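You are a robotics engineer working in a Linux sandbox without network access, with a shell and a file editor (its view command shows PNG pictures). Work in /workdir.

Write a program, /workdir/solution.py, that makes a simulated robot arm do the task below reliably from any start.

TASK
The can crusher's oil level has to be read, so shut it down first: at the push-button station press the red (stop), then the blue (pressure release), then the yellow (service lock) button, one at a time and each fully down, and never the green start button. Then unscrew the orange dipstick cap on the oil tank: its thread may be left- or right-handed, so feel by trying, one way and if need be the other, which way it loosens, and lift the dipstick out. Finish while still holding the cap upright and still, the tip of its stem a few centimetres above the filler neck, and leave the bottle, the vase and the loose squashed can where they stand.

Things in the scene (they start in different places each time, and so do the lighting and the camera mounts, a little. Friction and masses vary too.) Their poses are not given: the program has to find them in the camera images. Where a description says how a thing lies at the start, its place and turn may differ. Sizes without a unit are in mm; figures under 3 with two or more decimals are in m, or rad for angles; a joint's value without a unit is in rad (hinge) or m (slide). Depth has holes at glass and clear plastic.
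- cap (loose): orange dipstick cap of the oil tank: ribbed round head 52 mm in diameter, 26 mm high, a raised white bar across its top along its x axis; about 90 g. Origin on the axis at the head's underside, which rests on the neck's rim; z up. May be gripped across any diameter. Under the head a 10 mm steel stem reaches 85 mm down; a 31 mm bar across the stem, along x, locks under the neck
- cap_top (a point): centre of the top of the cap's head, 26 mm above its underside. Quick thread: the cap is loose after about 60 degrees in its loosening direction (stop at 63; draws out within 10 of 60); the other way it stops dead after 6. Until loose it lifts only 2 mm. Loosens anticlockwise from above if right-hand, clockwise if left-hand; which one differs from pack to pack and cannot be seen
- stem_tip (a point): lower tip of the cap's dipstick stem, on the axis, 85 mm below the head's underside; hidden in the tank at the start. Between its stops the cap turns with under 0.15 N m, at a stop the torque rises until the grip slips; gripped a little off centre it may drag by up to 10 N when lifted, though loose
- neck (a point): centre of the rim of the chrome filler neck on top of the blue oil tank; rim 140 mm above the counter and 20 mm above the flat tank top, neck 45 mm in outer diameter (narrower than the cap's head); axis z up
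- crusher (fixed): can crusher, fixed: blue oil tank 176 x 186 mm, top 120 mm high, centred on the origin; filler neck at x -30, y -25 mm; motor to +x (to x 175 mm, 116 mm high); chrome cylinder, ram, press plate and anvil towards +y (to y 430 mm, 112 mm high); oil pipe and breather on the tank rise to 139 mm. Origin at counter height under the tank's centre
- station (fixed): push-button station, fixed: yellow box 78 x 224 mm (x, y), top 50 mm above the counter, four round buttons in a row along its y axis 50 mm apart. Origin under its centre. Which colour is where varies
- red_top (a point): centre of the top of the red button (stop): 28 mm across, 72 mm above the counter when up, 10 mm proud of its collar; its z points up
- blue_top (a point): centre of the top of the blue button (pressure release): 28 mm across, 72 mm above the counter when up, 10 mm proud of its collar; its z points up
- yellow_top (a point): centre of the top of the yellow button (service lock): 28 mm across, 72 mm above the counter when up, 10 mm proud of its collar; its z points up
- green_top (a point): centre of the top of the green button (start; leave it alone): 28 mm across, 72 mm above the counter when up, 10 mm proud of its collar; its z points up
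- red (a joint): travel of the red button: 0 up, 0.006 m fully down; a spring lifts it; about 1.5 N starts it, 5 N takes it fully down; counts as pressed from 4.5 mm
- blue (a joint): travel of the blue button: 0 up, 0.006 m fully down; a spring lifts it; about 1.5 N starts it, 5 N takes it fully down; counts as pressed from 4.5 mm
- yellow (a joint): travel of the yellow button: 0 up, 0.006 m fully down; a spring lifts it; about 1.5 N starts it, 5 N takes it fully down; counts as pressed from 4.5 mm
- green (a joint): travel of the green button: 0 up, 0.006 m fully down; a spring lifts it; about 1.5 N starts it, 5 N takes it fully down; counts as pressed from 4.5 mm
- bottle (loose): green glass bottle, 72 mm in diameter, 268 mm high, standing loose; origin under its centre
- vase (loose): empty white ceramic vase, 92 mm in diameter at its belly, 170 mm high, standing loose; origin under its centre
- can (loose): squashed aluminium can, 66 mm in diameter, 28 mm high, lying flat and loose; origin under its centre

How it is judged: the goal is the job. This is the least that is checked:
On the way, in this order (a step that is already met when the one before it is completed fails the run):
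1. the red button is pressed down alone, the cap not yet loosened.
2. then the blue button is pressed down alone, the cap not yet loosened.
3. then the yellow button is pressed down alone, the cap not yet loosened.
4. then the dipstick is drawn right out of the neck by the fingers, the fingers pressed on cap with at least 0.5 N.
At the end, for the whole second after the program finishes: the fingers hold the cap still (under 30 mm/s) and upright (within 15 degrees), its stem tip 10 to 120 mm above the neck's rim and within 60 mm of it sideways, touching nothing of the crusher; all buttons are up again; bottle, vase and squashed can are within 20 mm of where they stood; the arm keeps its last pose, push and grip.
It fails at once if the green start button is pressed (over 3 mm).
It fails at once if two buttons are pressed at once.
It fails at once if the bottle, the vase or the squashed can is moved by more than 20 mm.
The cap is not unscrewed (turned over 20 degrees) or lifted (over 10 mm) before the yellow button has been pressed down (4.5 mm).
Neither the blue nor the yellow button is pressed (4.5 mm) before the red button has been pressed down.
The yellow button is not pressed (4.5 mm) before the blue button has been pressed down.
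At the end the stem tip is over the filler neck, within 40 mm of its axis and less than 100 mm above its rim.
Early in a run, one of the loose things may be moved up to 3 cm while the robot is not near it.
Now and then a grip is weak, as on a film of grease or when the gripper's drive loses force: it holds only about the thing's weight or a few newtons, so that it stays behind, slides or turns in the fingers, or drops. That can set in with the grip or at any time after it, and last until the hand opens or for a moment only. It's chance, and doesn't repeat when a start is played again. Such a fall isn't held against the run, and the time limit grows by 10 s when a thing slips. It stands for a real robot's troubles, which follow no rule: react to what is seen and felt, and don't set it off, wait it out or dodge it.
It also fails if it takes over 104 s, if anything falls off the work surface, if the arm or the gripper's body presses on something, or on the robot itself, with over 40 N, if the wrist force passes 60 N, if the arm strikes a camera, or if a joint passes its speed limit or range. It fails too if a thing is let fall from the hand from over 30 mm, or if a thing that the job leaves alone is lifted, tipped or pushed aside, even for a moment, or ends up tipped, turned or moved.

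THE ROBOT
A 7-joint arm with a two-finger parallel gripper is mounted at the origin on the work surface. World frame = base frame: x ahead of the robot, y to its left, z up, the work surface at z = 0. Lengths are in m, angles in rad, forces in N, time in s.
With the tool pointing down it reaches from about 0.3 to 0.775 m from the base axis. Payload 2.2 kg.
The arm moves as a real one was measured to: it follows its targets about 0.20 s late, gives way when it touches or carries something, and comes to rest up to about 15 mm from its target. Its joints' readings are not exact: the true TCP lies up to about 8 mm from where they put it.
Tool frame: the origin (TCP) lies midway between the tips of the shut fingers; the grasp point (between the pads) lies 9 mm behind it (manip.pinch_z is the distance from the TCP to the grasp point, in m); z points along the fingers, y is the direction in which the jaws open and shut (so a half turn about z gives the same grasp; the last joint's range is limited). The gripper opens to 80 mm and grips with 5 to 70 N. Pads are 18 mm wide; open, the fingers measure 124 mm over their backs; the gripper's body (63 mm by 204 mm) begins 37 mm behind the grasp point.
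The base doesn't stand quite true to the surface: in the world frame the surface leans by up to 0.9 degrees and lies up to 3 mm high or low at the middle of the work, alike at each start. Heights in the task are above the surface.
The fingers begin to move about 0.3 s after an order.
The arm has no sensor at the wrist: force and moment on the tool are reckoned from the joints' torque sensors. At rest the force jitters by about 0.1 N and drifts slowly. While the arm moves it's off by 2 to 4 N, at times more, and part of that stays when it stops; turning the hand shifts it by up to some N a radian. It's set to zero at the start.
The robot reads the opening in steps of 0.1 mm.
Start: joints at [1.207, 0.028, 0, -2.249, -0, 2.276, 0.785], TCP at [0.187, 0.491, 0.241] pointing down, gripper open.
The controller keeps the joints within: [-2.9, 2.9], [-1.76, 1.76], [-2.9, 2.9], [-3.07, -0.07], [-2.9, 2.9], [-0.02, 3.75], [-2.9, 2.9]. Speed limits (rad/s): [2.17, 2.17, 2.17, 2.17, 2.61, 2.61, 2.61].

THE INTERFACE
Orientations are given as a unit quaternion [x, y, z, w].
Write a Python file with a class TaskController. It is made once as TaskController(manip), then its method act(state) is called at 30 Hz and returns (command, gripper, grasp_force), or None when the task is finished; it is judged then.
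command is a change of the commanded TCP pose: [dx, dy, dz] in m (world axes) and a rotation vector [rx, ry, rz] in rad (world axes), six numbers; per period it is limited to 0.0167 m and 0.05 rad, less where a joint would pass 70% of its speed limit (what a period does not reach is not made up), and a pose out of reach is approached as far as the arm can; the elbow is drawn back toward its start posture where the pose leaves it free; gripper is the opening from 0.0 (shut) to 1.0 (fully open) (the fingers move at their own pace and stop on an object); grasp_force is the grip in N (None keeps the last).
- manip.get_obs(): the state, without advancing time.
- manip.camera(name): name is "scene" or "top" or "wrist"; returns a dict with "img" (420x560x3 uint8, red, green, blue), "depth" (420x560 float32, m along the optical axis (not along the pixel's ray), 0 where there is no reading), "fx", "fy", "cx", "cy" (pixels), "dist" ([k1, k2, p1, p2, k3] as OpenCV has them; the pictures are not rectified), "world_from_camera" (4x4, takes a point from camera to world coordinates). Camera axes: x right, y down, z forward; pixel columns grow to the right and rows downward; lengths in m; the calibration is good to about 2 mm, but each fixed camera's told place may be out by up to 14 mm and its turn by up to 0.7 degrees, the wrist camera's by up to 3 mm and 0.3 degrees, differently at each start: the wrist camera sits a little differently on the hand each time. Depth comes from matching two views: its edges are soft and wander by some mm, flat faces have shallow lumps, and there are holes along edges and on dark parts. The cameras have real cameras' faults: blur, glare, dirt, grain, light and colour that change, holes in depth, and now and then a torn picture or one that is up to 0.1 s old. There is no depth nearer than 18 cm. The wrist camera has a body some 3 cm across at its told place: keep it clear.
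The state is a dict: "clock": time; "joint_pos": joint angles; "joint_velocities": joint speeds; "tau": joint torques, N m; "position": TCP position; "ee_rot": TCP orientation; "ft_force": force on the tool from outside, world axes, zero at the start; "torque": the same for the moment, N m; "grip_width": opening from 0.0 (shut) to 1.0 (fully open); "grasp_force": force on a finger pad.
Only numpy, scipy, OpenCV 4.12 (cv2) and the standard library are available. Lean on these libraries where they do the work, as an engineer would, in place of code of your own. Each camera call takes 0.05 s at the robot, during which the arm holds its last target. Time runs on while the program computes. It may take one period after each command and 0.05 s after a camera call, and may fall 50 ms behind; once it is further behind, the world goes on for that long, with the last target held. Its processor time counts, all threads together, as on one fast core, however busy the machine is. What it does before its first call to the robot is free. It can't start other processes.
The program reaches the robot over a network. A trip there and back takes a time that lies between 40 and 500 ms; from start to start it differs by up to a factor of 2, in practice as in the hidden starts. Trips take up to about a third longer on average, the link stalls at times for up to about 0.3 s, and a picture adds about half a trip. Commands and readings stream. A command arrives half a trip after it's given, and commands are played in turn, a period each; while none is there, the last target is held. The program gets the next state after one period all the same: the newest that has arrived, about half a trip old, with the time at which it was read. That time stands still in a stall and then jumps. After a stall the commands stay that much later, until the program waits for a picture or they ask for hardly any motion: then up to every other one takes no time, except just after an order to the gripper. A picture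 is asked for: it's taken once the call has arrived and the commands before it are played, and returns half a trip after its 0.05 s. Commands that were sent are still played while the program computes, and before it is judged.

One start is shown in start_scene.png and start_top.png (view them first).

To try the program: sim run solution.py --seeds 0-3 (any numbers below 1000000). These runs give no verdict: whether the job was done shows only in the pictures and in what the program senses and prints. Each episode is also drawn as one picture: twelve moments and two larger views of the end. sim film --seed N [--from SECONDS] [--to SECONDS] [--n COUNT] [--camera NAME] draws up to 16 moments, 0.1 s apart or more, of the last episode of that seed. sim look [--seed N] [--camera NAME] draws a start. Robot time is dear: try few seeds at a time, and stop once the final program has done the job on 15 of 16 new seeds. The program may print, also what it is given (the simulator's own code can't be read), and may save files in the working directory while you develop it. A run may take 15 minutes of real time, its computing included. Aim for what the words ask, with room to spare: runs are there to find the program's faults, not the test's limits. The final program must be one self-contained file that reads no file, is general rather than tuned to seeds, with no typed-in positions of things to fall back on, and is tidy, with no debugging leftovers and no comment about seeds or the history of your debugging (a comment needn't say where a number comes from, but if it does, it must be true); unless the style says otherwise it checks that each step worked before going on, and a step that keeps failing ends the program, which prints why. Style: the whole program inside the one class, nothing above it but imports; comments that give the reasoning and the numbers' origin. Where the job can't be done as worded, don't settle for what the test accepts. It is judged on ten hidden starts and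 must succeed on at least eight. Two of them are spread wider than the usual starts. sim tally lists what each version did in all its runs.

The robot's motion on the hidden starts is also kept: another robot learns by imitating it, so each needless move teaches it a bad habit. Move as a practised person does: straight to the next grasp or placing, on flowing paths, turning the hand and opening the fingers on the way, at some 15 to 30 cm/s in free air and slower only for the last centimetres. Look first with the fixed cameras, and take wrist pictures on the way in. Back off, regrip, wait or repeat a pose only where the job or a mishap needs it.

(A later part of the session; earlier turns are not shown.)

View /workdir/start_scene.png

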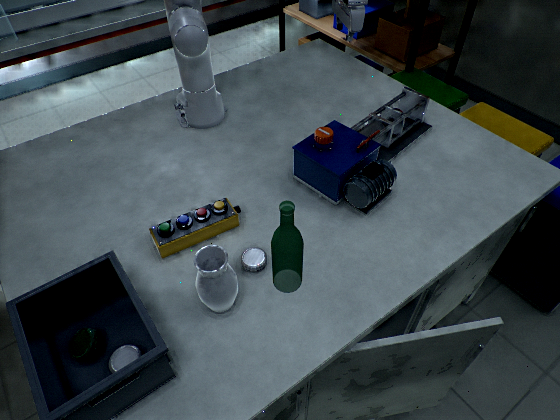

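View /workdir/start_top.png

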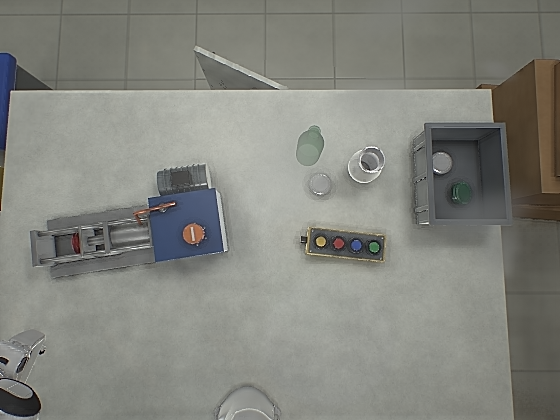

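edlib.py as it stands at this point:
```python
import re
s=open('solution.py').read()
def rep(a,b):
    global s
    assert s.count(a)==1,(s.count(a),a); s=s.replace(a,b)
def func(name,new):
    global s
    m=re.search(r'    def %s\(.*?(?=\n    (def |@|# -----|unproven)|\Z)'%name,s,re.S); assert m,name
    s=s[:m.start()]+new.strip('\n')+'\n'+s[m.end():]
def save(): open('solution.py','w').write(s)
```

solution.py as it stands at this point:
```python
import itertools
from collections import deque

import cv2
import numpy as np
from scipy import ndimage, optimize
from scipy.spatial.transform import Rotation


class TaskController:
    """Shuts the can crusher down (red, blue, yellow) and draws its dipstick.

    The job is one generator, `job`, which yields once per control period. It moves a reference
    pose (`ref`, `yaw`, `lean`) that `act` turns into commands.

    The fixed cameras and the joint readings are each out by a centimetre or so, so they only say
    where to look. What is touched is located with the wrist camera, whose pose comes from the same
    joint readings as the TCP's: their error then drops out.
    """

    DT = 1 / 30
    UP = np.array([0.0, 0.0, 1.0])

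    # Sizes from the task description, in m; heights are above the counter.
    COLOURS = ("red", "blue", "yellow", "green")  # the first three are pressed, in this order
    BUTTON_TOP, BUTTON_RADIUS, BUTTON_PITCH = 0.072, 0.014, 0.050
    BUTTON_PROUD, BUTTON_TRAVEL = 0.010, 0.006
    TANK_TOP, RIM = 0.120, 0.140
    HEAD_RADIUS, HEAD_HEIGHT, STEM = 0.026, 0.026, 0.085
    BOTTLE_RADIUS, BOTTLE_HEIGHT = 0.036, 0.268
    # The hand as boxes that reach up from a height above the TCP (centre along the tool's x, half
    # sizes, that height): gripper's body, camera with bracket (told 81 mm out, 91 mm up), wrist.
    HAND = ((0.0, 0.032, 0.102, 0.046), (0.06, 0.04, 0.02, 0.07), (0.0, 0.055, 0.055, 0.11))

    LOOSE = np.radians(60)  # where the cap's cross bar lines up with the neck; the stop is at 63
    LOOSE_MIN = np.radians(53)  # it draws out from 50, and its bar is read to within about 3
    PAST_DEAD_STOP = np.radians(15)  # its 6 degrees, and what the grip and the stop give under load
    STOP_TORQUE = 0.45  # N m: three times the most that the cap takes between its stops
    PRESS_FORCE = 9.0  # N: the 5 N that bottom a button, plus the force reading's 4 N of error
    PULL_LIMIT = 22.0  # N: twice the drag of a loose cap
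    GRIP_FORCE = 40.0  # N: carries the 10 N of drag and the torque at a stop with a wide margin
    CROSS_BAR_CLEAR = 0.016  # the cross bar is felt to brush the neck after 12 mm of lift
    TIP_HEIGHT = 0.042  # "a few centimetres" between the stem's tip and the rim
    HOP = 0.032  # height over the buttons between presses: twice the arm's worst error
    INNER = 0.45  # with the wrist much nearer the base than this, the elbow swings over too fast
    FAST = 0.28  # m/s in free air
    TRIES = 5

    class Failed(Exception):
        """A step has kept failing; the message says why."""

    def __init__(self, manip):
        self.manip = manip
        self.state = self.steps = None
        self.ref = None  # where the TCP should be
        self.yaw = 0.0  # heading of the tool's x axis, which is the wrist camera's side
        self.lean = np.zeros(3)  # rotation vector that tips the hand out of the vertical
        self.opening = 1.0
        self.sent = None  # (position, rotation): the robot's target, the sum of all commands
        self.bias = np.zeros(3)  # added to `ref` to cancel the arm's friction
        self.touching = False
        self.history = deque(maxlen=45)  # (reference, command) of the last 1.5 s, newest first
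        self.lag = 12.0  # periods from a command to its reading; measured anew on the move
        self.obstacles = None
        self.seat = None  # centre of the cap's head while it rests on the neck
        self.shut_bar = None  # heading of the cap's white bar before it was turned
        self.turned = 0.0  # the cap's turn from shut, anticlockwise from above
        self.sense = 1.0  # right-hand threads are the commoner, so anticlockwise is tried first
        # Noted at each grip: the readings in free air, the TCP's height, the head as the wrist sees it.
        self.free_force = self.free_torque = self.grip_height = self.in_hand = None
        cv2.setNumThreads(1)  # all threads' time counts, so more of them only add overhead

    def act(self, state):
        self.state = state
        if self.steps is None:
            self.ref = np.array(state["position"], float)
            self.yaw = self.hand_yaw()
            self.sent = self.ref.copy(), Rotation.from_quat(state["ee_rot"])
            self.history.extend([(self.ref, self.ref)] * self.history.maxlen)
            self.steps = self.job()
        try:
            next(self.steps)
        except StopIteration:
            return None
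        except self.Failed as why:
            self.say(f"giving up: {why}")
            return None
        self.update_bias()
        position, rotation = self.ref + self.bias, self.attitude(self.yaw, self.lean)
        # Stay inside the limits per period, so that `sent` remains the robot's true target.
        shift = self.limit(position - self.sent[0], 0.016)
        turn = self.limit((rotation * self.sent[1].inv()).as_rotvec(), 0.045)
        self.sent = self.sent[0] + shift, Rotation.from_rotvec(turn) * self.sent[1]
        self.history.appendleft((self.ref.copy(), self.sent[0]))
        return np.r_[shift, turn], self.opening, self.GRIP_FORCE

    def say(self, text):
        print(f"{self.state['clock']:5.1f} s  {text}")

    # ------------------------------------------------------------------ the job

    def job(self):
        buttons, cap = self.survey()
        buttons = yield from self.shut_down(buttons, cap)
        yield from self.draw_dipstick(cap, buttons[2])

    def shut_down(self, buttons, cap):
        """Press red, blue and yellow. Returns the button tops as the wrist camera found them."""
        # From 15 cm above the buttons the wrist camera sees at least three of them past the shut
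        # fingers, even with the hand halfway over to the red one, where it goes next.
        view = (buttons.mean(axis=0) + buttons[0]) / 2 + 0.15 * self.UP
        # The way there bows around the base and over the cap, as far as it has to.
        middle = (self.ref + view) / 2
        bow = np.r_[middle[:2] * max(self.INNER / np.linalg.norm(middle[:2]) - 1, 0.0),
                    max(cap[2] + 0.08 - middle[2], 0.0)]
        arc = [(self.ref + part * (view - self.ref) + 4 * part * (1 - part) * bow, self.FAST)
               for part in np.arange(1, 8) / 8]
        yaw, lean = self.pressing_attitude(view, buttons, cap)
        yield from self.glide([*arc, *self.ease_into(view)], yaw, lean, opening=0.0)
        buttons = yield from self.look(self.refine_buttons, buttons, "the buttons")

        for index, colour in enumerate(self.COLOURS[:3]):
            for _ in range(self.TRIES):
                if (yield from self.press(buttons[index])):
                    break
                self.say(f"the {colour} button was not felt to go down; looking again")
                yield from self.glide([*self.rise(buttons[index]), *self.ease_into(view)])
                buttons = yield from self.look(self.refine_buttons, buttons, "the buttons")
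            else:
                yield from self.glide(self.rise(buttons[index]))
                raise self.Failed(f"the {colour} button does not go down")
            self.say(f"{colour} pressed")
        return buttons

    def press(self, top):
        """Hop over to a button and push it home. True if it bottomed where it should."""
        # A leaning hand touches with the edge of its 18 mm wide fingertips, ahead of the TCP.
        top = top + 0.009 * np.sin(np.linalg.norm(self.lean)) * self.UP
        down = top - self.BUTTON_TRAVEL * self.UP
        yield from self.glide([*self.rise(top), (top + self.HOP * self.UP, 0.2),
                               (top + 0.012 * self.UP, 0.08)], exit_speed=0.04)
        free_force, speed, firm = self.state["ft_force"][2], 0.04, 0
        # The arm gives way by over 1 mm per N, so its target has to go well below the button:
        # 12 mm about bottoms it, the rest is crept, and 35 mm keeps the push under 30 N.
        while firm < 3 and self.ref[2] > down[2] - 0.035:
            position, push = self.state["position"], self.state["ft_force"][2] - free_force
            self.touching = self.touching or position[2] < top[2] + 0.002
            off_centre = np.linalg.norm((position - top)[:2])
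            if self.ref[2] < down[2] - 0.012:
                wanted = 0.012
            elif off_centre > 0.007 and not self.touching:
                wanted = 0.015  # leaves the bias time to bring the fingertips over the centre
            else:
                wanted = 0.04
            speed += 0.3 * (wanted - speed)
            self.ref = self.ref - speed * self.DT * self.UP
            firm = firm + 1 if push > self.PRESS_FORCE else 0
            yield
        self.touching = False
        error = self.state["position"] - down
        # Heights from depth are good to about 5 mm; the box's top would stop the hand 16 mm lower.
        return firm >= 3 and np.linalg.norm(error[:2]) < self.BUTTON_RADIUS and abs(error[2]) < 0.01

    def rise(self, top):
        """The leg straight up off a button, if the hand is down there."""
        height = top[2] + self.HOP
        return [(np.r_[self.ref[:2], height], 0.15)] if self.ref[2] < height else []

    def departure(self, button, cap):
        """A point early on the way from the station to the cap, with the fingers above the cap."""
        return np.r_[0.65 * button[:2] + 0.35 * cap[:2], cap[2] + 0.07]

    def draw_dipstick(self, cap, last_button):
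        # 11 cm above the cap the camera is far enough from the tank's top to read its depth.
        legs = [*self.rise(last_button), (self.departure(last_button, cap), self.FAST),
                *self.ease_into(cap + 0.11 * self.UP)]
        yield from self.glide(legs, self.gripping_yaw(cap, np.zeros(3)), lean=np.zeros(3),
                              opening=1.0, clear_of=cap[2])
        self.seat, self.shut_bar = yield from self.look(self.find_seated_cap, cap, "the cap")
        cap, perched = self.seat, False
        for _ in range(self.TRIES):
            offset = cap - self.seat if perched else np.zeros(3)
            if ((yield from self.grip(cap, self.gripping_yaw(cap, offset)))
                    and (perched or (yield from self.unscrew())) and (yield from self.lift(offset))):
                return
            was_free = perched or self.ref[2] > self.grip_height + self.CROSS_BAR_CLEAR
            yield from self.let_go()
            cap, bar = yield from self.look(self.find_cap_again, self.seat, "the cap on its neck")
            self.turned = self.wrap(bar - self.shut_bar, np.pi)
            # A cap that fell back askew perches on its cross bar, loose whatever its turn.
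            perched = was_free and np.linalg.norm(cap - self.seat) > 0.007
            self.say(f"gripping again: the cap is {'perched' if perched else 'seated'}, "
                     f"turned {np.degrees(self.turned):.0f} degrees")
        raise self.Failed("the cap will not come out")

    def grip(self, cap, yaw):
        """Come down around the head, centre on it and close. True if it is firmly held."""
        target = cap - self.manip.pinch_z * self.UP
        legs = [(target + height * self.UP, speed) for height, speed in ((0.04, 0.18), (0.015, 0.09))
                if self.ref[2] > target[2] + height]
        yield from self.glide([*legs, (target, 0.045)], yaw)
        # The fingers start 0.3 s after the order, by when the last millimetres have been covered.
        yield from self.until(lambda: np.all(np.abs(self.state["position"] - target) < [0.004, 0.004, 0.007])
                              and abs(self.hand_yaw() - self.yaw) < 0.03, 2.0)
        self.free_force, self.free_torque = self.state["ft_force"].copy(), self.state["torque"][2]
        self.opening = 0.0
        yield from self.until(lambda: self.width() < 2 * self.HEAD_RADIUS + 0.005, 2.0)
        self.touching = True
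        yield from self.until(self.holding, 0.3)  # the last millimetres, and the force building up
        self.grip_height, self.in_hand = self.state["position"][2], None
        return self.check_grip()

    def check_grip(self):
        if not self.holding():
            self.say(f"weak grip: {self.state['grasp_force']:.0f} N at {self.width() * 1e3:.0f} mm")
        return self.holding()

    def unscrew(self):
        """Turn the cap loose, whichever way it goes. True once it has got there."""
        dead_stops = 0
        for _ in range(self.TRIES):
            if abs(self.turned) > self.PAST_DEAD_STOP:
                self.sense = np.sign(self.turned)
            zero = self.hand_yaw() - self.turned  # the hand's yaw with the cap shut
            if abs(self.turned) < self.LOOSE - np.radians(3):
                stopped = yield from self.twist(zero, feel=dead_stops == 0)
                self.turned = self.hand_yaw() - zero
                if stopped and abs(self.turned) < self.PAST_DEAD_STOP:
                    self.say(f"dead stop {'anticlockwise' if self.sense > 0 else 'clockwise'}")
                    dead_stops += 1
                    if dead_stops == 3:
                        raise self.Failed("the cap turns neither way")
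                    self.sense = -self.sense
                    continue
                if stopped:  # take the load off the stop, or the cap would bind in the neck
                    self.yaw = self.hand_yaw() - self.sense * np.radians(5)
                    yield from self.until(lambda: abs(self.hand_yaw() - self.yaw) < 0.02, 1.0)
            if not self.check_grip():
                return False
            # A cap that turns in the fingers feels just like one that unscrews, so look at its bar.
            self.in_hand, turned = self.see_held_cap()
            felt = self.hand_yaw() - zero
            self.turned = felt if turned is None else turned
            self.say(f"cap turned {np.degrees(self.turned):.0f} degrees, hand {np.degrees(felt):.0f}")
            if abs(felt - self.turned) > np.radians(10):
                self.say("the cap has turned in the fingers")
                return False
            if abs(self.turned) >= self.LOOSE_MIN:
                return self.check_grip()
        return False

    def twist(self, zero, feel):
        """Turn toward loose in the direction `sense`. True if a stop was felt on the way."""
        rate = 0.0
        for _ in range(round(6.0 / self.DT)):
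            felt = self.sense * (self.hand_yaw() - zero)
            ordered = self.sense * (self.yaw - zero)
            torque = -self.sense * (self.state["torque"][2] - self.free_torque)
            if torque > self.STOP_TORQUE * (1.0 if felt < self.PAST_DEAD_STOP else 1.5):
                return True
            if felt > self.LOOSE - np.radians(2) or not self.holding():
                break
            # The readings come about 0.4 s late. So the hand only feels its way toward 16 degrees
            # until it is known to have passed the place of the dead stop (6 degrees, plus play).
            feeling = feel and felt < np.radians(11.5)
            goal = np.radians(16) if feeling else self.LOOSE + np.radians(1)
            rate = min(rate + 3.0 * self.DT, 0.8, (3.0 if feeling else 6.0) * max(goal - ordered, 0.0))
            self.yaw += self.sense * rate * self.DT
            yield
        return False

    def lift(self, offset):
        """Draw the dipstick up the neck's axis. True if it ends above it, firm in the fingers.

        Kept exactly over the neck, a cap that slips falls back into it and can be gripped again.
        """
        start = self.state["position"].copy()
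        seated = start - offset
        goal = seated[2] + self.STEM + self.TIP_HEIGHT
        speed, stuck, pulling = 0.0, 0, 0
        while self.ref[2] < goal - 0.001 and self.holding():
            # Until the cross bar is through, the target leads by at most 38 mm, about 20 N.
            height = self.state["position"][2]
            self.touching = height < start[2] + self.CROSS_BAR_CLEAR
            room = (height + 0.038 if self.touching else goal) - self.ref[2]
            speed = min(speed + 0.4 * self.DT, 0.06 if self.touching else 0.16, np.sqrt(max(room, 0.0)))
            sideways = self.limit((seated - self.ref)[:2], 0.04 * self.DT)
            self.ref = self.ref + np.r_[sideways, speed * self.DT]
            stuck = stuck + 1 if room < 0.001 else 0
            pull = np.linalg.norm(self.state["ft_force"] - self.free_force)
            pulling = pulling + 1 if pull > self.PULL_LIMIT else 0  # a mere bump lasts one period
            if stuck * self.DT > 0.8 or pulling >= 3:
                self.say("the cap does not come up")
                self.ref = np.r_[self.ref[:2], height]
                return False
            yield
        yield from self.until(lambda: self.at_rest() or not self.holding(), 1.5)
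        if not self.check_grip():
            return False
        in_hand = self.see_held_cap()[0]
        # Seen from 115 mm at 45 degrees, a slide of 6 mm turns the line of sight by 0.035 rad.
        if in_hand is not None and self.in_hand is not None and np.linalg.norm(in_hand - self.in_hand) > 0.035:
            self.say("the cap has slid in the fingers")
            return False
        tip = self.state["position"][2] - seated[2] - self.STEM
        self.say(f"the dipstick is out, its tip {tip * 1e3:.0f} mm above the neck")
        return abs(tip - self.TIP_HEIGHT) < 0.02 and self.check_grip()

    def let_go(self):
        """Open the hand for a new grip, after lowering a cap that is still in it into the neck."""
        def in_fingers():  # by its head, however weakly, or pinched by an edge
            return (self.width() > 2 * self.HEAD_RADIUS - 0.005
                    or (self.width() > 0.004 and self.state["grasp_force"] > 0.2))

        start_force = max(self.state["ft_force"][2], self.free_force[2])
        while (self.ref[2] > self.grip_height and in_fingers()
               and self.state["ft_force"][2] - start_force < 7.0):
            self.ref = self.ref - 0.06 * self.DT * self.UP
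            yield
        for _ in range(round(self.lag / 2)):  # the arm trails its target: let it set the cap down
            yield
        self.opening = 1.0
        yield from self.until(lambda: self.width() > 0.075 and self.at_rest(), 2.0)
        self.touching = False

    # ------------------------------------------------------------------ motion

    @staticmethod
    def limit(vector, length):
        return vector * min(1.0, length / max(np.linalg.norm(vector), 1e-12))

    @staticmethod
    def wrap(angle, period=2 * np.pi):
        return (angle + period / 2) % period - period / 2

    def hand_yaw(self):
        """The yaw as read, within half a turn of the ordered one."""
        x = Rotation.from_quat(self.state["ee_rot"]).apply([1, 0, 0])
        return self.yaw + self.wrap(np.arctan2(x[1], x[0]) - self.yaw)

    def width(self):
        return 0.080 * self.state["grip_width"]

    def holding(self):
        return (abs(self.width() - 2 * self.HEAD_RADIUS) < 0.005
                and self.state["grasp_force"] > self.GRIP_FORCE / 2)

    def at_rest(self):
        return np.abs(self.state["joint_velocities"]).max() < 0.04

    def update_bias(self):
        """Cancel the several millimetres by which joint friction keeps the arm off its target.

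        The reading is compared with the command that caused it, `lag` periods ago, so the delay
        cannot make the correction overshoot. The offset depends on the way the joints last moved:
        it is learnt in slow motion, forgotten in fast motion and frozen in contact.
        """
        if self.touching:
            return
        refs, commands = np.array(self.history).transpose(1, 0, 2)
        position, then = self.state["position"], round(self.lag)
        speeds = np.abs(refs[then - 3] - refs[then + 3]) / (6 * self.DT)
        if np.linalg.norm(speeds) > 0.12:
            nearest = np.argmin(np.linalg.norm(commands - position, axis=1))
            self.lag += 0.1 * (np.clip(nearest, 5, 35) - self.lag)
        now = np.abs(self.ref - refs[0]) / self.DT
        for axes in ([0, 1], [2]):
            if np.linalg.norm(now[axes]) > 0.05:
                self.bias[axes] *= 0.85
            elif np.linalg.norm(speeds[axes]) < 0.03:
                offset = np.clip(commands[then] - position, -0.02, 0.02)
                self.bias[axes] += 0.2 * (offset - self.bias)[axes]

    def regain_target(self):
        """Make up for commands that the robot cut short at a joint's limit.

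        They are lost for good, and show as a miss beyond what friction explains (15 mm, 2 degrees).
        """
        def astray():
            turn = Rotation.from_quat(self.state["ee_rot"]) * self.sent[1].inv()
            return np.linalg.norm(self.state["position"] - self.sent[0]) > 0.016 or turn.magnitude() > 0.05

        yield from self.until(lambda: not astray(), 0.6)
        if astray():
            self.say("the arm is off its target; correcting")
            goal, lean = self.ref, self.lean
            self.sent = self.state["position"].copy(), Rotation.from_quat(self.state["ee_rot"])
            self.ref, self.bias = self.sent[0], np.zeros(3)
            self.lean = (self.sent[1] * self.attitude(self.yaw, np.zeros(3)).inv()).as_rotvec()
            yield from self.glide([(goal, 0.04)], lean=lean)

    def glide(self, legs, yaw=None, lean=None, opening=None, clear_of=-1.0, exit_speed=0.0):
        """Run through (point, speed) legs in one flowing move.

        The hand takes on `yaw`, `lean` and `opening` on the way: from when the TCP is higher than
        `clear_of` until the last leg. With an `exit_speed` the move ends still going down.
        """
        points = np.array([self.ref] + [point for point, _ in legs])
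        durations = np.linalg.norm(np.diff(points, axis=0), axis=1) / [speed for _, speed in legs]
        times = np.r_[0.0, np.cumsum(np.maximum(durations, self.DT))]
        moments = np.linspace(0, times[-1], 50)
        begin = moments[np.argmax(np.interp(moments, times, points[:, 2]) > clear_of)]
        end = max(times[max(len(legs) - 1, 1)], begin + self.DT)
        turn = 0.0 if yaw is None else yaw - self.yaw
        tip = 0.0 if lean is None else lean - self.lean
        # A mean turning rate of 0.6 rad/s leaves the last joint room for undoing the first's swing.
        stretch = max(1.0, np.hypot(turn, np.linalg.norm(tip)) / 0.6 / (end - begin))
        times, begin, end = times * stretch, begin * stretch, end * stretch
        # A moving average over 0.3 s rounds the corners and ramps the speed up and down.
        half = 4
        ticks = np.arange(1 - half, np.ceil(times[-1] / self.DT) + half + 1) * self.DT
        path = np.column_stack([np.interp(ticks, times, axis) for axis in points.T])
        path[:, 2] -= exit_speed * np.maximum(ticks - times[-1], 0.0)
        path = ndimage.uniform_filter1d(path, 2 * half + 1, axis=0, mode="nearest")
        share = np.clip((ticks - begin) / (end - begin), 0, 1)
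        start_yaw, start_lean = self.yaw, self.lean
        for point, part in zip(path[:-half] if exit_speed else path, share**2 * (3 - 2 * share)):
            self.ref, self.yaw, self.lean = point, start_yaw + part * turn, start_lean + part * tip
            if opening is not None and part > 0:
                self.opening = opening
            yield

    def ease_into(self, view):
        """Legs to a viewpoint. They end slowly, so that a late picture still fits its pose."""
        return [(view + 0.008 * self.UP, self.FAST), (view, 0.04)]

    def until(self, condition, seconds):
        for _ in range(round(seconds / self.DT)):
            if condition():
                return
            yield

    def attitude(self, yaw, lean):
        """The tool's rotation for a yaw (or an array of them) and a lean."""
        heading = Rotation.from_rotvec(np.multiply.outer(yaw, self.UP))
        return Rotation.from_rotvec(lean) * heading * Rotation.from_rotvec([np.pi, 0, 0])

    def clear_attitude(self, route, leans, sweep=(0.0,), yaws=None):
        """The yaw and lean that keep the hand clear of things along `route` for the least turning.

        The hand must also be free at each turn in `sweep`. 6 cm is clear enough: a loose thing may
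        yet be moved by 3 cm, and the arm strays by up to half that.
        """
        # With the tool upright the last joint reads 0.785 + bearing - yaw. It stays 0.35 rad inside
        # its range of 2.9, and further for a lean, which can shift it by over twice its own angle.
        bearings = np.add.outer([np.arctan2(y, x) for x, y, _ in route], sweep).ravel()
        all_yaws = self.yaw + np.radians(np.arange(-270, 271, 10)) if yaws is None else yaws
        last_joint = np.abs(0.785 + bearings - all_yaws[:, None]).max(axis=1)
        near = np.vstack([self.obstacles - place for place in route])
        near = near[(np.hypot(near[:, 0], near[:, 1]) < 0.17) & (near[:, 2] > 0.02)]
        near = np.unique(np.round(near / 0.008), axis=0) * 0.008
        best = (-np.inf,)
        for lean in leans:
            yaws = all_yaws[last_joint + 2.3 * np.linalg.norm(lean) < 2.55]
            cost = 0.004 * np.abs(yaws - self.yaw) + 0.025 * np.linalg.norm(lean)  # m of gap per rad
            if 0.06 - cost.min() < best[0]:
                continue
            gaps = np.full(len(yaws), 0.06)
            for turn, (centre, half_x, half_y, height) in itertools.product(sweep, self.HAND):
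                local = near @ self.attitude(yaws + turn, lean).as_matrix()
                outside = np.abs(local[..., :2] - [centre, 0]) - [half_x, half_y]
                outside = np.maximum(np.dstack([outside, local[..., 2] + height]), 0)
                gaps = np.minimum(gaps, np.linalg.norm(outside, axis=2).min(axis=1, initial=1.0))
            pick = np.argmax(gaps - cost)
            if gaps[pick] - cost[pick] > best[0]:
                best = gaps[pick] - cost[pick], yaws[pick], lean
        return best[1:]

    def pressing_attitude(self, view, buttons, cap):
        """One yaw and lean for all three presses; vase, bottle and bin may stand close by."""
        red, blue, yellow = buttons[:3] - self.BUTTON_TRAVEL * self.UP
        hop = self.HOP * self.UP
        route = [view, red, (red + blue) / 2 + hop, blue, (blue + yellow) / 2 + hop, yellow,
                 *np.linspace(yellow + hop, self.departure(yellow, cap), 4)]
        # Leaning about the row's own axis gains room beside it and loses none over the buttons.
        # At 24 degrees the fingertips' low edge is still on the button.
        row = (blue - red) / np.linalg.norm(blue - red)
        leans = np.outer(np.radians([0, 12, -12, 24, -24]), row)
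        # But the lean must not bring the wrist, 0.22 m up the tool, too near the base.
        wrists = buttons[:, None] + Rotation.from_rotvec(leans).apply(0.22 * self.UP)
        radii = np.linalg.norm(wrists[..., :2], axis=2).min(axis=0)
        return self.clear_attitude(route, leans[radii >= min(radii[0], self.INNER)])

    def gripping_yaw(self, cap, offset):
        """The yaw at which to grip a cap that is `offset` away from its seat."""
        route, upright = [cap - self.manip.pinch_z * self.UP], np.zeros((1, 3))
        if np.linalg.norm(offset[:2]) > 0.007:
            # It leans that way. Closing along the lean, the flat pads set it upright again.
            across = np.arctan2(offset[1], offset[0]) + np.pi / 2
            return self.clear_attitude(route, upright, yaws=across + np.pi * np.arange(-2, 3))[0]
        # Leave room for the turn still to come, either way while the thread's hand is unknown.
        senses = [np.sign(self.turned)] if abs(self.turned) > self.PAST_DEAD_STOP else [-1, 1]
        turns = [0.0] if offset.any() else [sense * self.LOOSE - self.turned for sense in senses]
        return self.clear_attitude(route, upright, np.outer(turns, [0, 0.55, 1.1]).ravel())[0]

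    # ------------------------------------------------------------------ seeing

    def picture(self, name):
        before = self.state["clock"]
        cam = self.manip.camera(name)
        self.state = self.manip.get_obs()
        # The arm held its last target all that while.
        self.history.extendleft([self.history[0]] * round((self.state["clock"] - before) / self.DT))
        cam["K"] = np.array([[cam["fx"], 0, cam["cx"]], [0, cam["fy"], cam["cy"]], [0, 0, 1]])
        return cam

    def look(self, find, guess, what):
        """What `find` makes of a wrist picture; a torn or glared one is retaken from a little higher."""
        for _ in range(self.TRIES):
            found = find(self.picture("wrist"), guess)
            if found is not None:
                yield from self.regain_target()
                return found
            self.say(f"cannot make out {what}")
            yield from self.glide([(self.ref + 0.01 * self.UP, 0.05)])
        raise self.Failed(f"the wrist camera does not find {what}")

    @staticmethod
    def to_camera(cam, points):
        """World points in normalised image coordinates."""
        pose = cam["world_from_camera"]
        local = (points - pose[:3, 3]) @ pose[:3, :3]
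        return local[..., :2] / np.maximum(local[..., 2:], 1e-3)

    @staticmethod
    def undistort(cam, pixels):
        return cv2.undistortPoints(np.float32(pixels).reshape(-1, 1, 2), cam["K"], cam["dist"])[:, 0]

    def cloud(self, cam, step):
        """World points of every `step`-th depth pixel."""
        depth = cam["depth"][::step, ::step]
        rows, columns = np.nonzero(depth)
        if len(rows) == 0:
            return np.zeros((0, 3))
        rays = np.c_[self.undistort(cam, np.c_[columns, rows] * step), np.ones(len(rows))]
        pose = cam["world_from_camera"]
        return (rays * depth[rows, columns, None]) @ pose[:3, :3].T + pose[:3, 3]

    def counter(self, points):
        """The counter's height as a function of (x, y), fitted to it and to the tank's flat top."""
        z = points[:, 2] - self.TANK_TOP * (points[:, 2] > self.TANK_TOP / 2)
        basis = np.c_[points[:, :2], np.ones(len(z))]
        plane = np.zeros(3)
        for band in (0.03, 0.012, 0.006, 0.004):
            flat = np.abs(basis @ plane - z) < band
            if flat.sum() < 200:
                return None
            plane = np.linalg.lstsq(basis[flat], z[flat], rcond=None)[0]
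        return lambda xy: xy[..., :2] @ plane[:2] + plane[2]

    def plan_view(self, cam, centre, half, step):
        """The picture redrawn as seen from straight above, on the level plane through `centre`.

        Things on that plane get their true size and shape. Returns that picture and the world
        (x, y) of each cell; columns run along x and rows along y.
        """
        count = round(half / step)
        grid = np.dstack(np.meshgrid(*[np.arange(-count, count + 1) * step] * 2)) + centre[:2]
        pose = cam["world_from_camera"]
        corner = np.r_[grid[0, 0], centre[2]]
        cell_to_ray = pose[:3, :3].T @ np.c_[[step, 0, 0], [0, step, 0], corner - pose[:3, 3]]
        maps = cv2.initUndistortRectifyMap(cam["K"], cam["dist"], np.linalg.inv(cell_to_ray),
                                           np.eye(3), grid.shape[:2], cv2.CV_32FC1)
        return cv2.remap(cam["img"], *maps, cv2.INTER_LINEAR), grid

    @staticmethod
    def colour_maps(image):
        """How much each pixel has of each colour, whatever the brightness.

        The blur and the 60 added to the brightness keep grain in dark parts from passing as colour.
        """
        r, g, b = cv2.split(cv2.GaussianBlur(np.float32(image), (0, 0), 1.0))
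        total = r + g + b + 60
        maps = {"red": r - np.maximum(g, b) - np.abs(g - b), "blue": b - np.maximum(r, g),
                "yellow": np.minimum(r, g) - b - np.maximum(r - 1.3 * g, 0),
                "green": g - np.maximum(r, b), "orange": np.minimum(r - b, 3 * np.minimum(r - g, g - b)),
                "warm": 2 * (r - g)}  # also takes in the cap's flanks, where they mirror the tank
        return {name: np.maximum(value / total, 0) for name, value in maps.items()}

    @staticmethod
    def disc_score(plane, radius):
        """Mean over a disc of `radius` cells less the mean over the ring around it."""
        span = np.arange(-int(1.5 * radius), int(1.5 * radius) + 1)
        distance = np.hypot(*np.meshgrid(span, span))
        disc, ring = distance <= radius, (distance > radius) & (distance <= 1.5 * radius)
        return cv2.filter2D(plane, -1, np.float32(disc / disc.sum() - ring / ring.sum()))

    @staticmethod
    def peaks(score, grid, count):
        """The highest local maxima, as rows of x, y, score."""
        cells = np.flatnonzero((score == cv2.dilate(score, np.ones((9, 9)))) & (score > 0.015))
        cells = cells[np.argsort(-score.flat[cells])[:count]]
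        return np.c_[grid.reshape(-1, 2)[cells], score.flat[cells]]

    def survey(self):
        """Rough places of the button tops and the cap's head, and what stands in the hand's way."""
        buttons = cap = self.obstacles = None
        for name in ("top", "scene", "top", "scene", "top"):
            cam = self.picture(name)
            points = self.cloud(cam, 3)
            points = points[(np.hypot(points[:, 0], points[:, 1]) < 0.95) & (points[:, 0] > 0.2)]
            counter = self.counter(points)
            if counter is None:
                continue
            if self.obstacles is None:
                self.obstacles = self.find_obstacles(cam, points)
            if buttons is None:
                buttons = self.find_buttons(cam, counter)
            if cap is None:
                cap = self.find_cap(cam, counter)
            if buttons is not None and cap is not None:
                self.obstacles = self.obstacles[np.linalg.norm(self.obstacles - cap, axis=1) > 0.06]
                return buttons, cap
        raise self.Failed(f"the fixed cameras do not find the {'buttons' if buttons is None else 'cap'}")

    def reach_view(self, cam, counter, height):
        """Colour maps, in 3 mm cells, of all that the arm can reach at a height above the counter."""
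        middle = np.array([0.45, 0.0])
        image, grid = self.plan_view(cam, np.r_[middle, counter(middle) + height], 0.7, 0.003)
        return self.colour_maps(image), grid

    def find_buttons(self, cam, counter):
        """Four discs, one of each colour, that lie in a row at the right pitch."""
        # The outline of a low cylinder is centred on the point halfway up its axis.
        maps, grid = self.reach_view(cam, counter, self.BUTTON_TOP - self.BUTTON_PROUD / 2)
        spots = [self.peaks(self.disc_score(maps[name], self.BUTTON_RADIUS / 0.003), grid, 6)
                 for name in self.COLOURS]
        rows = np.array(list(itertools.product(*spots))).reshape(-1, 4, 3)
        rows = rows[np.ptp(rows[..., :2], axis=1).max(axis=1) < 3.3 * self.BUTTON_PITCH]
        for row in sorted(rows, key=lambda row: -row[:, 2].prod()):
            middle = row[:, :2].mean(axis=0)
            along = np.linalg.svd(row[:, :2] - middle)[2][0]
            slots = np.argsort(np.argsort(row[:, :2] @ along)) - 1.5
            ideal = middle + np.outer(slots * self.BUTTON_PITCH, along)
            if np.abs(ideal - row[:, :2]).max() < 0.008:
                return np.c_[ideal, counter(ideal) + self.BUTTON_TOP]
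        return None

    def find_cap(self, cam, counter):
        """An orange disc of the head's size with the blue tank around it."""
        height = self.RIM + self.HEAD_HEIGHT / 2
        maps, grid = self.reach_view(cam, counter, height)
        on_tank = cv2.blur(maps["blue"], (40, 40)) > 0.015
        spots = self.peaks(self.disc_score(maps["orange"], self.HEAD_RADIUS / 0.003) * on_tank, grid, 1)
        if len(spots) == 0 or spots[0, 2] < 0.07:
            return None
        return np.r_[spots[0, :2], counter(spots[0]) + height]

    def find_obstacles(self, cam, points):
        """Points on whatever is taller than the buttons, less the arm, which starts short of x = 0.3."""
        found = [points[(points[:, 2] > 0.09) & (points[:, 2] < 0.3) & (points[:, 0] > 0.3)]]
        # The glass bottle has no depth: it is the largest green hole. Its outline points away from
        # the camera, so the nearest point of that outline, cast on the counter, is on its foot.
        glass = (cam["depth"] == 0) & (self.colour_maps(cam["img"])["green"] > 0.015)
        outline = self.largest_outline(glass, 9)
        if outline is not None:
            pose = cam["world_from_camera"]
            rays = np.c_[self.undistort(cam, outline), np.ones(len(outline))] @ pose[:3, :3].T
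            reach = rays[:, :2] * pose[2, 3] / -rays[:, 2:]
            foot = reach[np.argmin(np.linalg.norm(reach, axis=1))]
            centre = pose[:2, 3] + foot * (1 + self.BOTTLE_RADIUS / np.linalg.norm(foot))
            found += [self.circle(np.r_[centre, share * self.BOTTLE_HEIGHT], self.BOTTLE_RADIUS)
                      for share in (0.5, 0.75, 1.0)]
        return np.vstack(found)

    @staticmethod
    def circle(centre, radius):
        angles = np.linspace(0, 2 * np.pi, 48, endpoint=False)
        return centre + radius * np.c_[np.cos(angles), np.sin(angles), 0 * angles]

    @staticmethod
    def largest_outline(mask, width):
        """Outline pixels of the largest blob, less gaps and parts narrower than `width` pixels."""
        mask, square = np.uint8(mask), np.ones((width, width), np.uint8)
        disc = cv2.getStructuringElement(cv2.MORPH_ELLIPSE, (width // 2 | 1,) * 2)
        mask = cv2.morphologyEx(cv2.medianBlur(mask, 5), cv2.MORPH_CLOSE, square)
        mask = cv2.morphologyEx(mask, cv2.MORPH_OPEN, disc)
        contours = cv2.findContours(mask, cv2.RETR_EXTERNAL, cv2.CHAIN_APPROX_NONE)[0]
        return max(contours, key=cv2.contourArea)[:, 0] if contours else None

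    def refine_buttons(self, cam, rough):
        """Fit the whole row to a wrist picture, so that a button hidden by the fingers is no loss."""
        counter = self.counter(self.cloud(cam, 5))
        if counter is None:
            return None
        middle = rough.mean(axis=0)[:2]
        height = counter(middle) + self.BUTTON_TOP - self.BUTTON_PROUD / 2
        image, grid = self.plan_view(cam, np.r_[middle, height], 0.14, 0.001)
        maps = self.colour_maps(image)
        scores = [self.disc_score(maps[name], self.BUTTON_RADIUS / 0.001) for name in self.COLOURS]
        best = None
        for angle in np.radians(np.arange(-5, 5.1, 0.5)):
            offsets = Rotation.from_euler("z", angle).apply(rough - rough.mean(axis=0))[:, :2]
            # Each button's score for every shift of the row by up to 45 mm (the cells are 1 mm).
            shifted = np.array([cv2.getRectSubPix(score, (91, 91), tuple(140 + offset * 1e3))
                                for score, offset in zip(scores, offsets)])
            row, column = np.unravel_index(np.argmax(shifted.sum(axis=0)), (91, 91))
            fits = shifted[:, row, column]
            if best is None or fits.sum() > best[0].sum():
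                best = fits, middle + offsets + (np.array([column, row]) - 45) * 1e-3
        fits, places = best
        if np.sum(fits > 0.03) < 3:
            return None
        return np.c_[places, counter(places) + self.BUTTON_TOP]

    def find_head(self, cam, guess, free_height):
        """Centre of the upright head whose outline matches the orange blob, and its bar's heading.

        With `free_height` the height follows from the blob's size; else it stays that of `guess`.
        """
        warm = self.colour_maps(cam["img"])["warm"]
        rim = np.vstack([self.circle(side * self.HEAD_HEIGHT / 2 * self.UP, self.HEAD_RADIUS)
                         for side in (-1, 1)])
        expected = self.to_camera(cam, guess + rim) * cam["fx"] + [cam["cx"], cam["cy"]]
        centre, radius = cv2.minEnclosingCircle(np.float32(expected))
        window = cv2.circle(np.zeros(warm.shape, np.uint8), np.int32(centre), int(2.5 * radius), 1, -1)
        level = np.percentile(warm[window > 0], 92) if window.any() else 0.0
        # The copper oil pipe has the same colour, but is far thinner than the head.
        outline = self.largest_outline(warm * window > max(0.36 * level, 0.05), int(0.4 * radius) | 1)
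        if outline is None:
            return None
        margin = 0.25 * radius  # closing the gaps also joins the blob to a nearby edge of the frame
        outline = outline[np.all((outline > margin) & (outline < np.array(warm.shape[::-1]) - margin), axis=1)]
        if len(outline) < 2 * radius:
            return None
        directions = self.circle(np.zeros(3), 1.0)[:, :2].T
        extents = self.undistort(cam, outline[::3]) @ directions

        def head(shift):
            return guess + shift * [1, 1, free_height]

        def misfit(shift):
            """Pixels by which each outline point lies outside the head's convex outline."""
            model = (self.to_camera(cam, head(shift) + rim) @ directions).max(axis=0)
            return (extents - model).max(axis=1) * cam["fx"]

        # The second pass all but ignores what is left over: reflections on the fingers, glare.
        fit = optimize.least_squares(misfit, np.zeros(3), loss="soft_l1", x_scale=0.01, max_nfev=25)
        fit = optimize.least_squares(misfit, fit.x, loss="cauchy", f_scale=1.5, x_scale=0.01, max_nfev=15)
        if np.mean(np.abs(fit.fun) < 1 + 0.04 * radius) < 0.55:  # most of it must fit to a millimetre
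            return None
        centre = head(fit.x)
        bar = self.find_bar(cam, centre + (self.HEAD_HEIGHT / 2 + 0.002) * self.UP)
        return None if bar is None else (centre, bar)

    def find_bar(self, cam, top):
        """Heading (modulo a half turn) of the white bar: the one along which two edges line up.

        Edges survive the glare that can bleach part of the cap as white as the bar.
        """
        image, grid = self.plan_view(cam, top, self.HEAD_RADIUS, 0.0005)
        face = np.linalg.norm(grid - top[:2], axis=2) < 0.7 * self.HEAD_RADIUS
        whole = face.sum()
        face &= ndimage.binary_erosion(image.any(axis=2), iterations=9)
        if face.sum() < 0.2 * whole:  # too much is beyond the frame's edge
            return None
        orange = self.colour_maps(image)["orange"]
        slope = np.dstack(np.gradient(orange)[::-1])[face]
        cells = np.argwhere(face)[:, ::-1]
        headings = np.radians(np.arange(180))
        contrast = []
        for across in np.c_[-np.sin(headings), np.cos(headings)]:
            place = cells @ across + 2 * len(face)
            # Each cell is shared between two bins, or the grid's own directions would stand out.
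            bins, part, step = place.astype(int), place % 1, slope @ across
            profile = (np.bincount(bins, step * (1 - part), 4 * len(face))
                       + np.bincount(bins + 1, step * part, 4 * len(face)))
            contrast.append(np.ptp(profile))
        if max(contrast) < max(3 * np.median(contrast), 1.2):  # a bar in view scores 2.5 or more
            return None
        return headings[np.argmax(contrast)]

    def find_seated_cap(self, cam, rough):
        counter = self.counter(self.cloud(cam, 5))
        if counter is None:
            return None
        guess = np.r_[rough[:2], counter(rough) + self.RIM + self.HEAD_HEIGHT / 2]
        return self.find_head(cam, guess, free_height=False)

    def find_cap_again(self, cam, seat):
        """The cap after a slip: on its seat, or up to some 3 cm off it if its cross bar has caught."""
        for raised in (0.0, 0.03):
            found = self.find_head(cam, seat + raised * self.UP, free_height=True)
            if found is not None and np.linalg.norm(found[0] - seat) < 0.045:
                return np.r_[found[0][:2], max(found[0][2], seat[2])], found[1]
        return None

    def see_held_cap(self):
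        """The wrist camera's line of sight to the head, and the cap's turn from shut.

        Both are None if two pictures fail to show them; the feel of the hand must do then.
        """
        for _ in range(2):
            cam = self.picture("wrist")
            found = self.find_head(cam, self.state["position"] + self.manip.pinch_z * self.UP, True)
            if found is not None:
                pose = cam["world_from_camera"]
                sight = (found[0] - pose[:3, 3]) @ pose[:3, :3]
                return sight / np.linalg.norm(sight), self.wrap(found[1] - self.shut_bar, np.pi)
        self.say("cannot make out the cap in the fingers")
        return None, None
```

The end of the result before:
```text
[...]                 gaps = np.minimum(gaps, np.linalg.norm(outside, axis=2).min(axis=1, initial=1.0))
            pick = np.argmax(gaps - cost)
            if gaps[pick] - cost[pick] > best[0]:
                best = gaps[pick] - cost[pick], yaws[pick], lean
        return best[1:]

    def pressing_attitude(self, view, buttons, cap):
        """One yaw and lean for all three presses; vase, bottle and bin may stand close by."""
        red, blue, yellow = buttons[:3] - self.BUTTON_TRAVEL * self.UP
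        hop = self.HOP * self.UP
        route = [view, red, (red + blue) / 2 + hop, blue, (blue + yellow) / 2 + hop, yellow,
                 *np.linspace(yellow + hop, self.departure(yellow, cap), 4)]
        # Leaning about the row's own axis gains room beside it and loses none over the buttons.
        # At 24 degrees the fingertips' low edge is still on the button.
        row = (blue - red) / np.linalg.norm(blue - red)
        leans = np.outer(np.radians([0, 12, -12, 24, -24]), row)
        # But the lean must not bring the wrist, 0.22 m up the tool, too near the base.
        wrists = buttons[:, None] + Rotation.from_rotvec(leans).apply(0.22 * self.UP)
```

```bash
cd /workdir; cat > ed11.py <<'E'
from edlib import *
rep('''        # The way there bows around the base and over the cap, as far as it has to.
        middle = (self.ref + view) / 2
        bow = np.r_[middle[:2] * max(self.INNER / np.linalg.norm(middle[:2]) - 1, 0.0),''','''        yaw, lean = self.pressing_attitude(view, buttons, cap)
        # The way there bows around the base and over the cap, as far as it has to. At its middle
        # the hand has half its lean, which may bring the wrist that much further in.
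        middle = (self.ref + view) / 2
        radius = self.INNER + self.WRIST * np.linalg.norm(lean) / 2
        bow = np.r_[middle[:2] * max(radius / np.linalg.norm(middle[:2]) - 1, 0.0),''')
rep('''        yaw, lean = self.pressing_attitude(view, buttons, cap)
        yield from''','''        yield from''')
rep('''    INNER = 0.45''','''    WRIST = 0.22  # how far up the tool the wrist's centre lies
    INNER = 0.45''')
rep('the wrist, 0.22 m up the tool, too near','the wrist too near'); rep('apply(0.22 * self.UP)','apply(self.WRIST * self.UP)')
rep('''        yield from self.until(lambda: np.all(np.abs(self.state["position"] - target) < [0.004, 0.004, 0.007])
''','''        near = [0.004, 0.004, 0.007]
        yield from self.until(lambda: np.all(np.abs(self.state["position"] - target) < near)
''')
rep('''        if in_hand is not None and self.in_hand is not None and np.linalg.norm(in_hand - self.in_hand) > 0.035:
''','''        if (in_hand is not None and self.in_hand is not None
                and np.linalg.norm(in_hand - self.in_hand) > 0.035):
''')
rep('''            return np.linalg.norm(self.state["position"] - self.sent[0]) > 0.016 or turn.magnitude() > 0.05
''','''            miss = np.linalg.norm(self.state["position"] - self.sent[0])
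            return miss > 0.016 or turn.magnitude() > 0.05
''')
rep('''        outline = outline[np.all((outline > margin) & (outline < np.array(warm.shape[::-1]) - margin), axis=1)]
''','''        outline = outline[np.minimum(outline, warm.shape[::-1] - outline).min(axis=1) > margin]
''')
rep('''        fit = optimize.least_squares(misfit, fit.x, loss="cauchy", f_scale=1.5, x_scale=0.01, max_nfev=15)
''','''        fit = optimize.least_squares(misfit, fit.x, loss="cauchy", f_scale=1.5, x_scale=0.01,
                                     max_nfev=15)
''')
rep('''    def find_seated_cap(self, cam, rough):
''','''    def find_seated_cap(self, cam, rough):
        """The cap on its neck, at the known height above the tank's top and the counter."""
''')
save()
E
python3 ed11.py; sim run solution.py --seeds 100-107
```

```text
seed 100: ran (22.02 s, 0.21 s of it while the program computed)
  peaks (forces smoothed over 0.04 s; joint_speed as a share of its limit): {'wrist_N': 17.05, 'joint_speed': 0.48}
  printed:
      6.3 s  red pressed
      8.6 s  blue pressed
     10.9 s  yellow pressed
     18.6 s  cap turned 58 degrees, hand 59
     20.7 s  the dipstick is out, its tip 36 mm above the neck
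seed 101: ran (30.28 s, 0.23 s of it while the program computed)
  peaks (forces smoothed over 0.04 s; joint_speed as a share of its limit): {'wrist_N': 24.28, 'joint_speed': 0.53}
  printed:
      6.7 s  red pressed
      9.2 s  blue pressed
     12.2 s  yellow pressed
     20.1 s  cap turned 8 degrees, hand 60
     20.1 s  the cap has turned in the fingers
     21.3 s  gripping again: the cap is seated, turned 7 degrees
     24.3 s  dead stop anticlockwise
     26.8 s  cap turned -61 degrees, hand -60
     28.9 s  the dipstick is out, its tip 36 mm above the neck
seed 102: ran (24.4 s, 0.2 s of it while the program computed)
  peaks (forces smoothed over 0.04 s; joint_speed as a share of its limit): {'wrist_N': 17.99, 'joint_speed': 0.48}
  printed:
      6.3 s  red pressed
      9.0 s  blue pressed
     11.2 s  yellow pressed
     17.5 s  weak grip: 10 N at 51 mm
     18.6 s  gripping again: the cap is seated, turned 34 degrees
     21.0 s  cap turned 59 degrees, hand 59
     23.0 s  the dipstick is out, its tip 36 mm above the neck
seed 103: ran (25.02 s, 0.17 s of it while the program computed)
  peaks (forces smoothed over 0.04 s; joint_speed as a share of its limit): {'wrist_N': 16.93, 'joint_speed': 0.33}
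  printed:
      6.9 s  red pressed
      9.4 s  blue pressed
     12.5 s  yellow pressed
     21.2 s  cap turned 59 degrees, hand 60
     23.6 s  the dipstick is out, its tip 36 mm above the neck
seed 104: ran (31.12 s, 0.26 s of it while the program computed)
  peaks (forces smoothed over 0.04 s; joint_speed as a share of its limit): {'wrist_N': 20.31, 'joint_speed': 0.3}
  printed:
      5.7 s  red pressed
      7.9 s  blue pressed
     10.8 s  yellow pressed
     18.6 s  cap turned 59 degrees, hand 59
     19.7 s  the cap does not come up
     21.1 s  gripping again: the cap is seated, turned 51 degrees
     25.1 s  cap turned 64 degrees, hand 53
     25.1 s  the cap has turned in the fingers
     26.2 s  gripping again: the cap is seated, turned 63 degrees
     27.6 s  cap turned 62 degrees, hand 63
     29.8 s  the dipstick is out, its tip 37 mm above the neck
seed 105: ran (21.55 s, 0.21 s of it while the program computed)
  peaks (forces smoothed over 0.04 s; joint_speed as a share of its limit): {'wrist_N': 20.57, 'joint_speed': 0.32}
  printed:
      6.4 s  red pressed
      9.0 s  blue pressed
     11.8 s  yellow pressed
     18.1 s  dead stop anticlockwise
     18.9 s  dead stop clockwise
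     20.1 s  dead stop anticlockwise
     20.1 s  giving up: the cap turns neither way
seed 106: ran (22.87 s, 0.23 s of it while the program computed)
  peaks (forces smoothed over 0.04 s; joint_speed as a share of its limit): {'wrist_N': 18.5, 'joint_speed': 0.31}
  printed:
      6.3 s  red pressed
      8.4 s  blue pressed
     11.0 s  yellow pressed
     16.7 s  dead stop anticlockwise
     19.1 s  cap turned -61 degrees, hand -59
     21.5 s  the dipstick is out, its tip 37 mm above the neck
seed 107: ran (26.13 s, 0.21 s of it while the program computed)
  peaks (forces smoothed over 0.04 s; joint_speed as a share of its limit): {'wrist_N': 17.36, 'joint_speed': 0.41}
  printed:
      7.2 s  red pressed
      9.7 s  blue pressed
     12.2 s  yellow pressed
     20.6 s  cannot make out the cap in the fingers
     20.6 s  cap turned 28 degrees, hand 28
     22.3 s  cap turned 58 degrees, hand 60
     24.8 s  the dipstick is out, its tip 36 mm above the neck
seed 100 drawn, picture: /workdir/pics/film_37_100.png
seed 101 drawn, picture: /workdir/pics/film_37_101.png
seed 102 drawn, picture: /workdir/pics/film_37_102.png
seed 103 drawn, picture: /workdir/pics/film_37_103.png
seed 104 drawn, picture: /workdir/pics/film_37_104.png
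seed 105 drawn, picture: /workdir/pics/film_37_105.png
seed 106 drawn, picture: /workdir/pics/film_37_106.png
seed 107 drawn, picture: /workdir/pics/film_37_107.png
8 run
```

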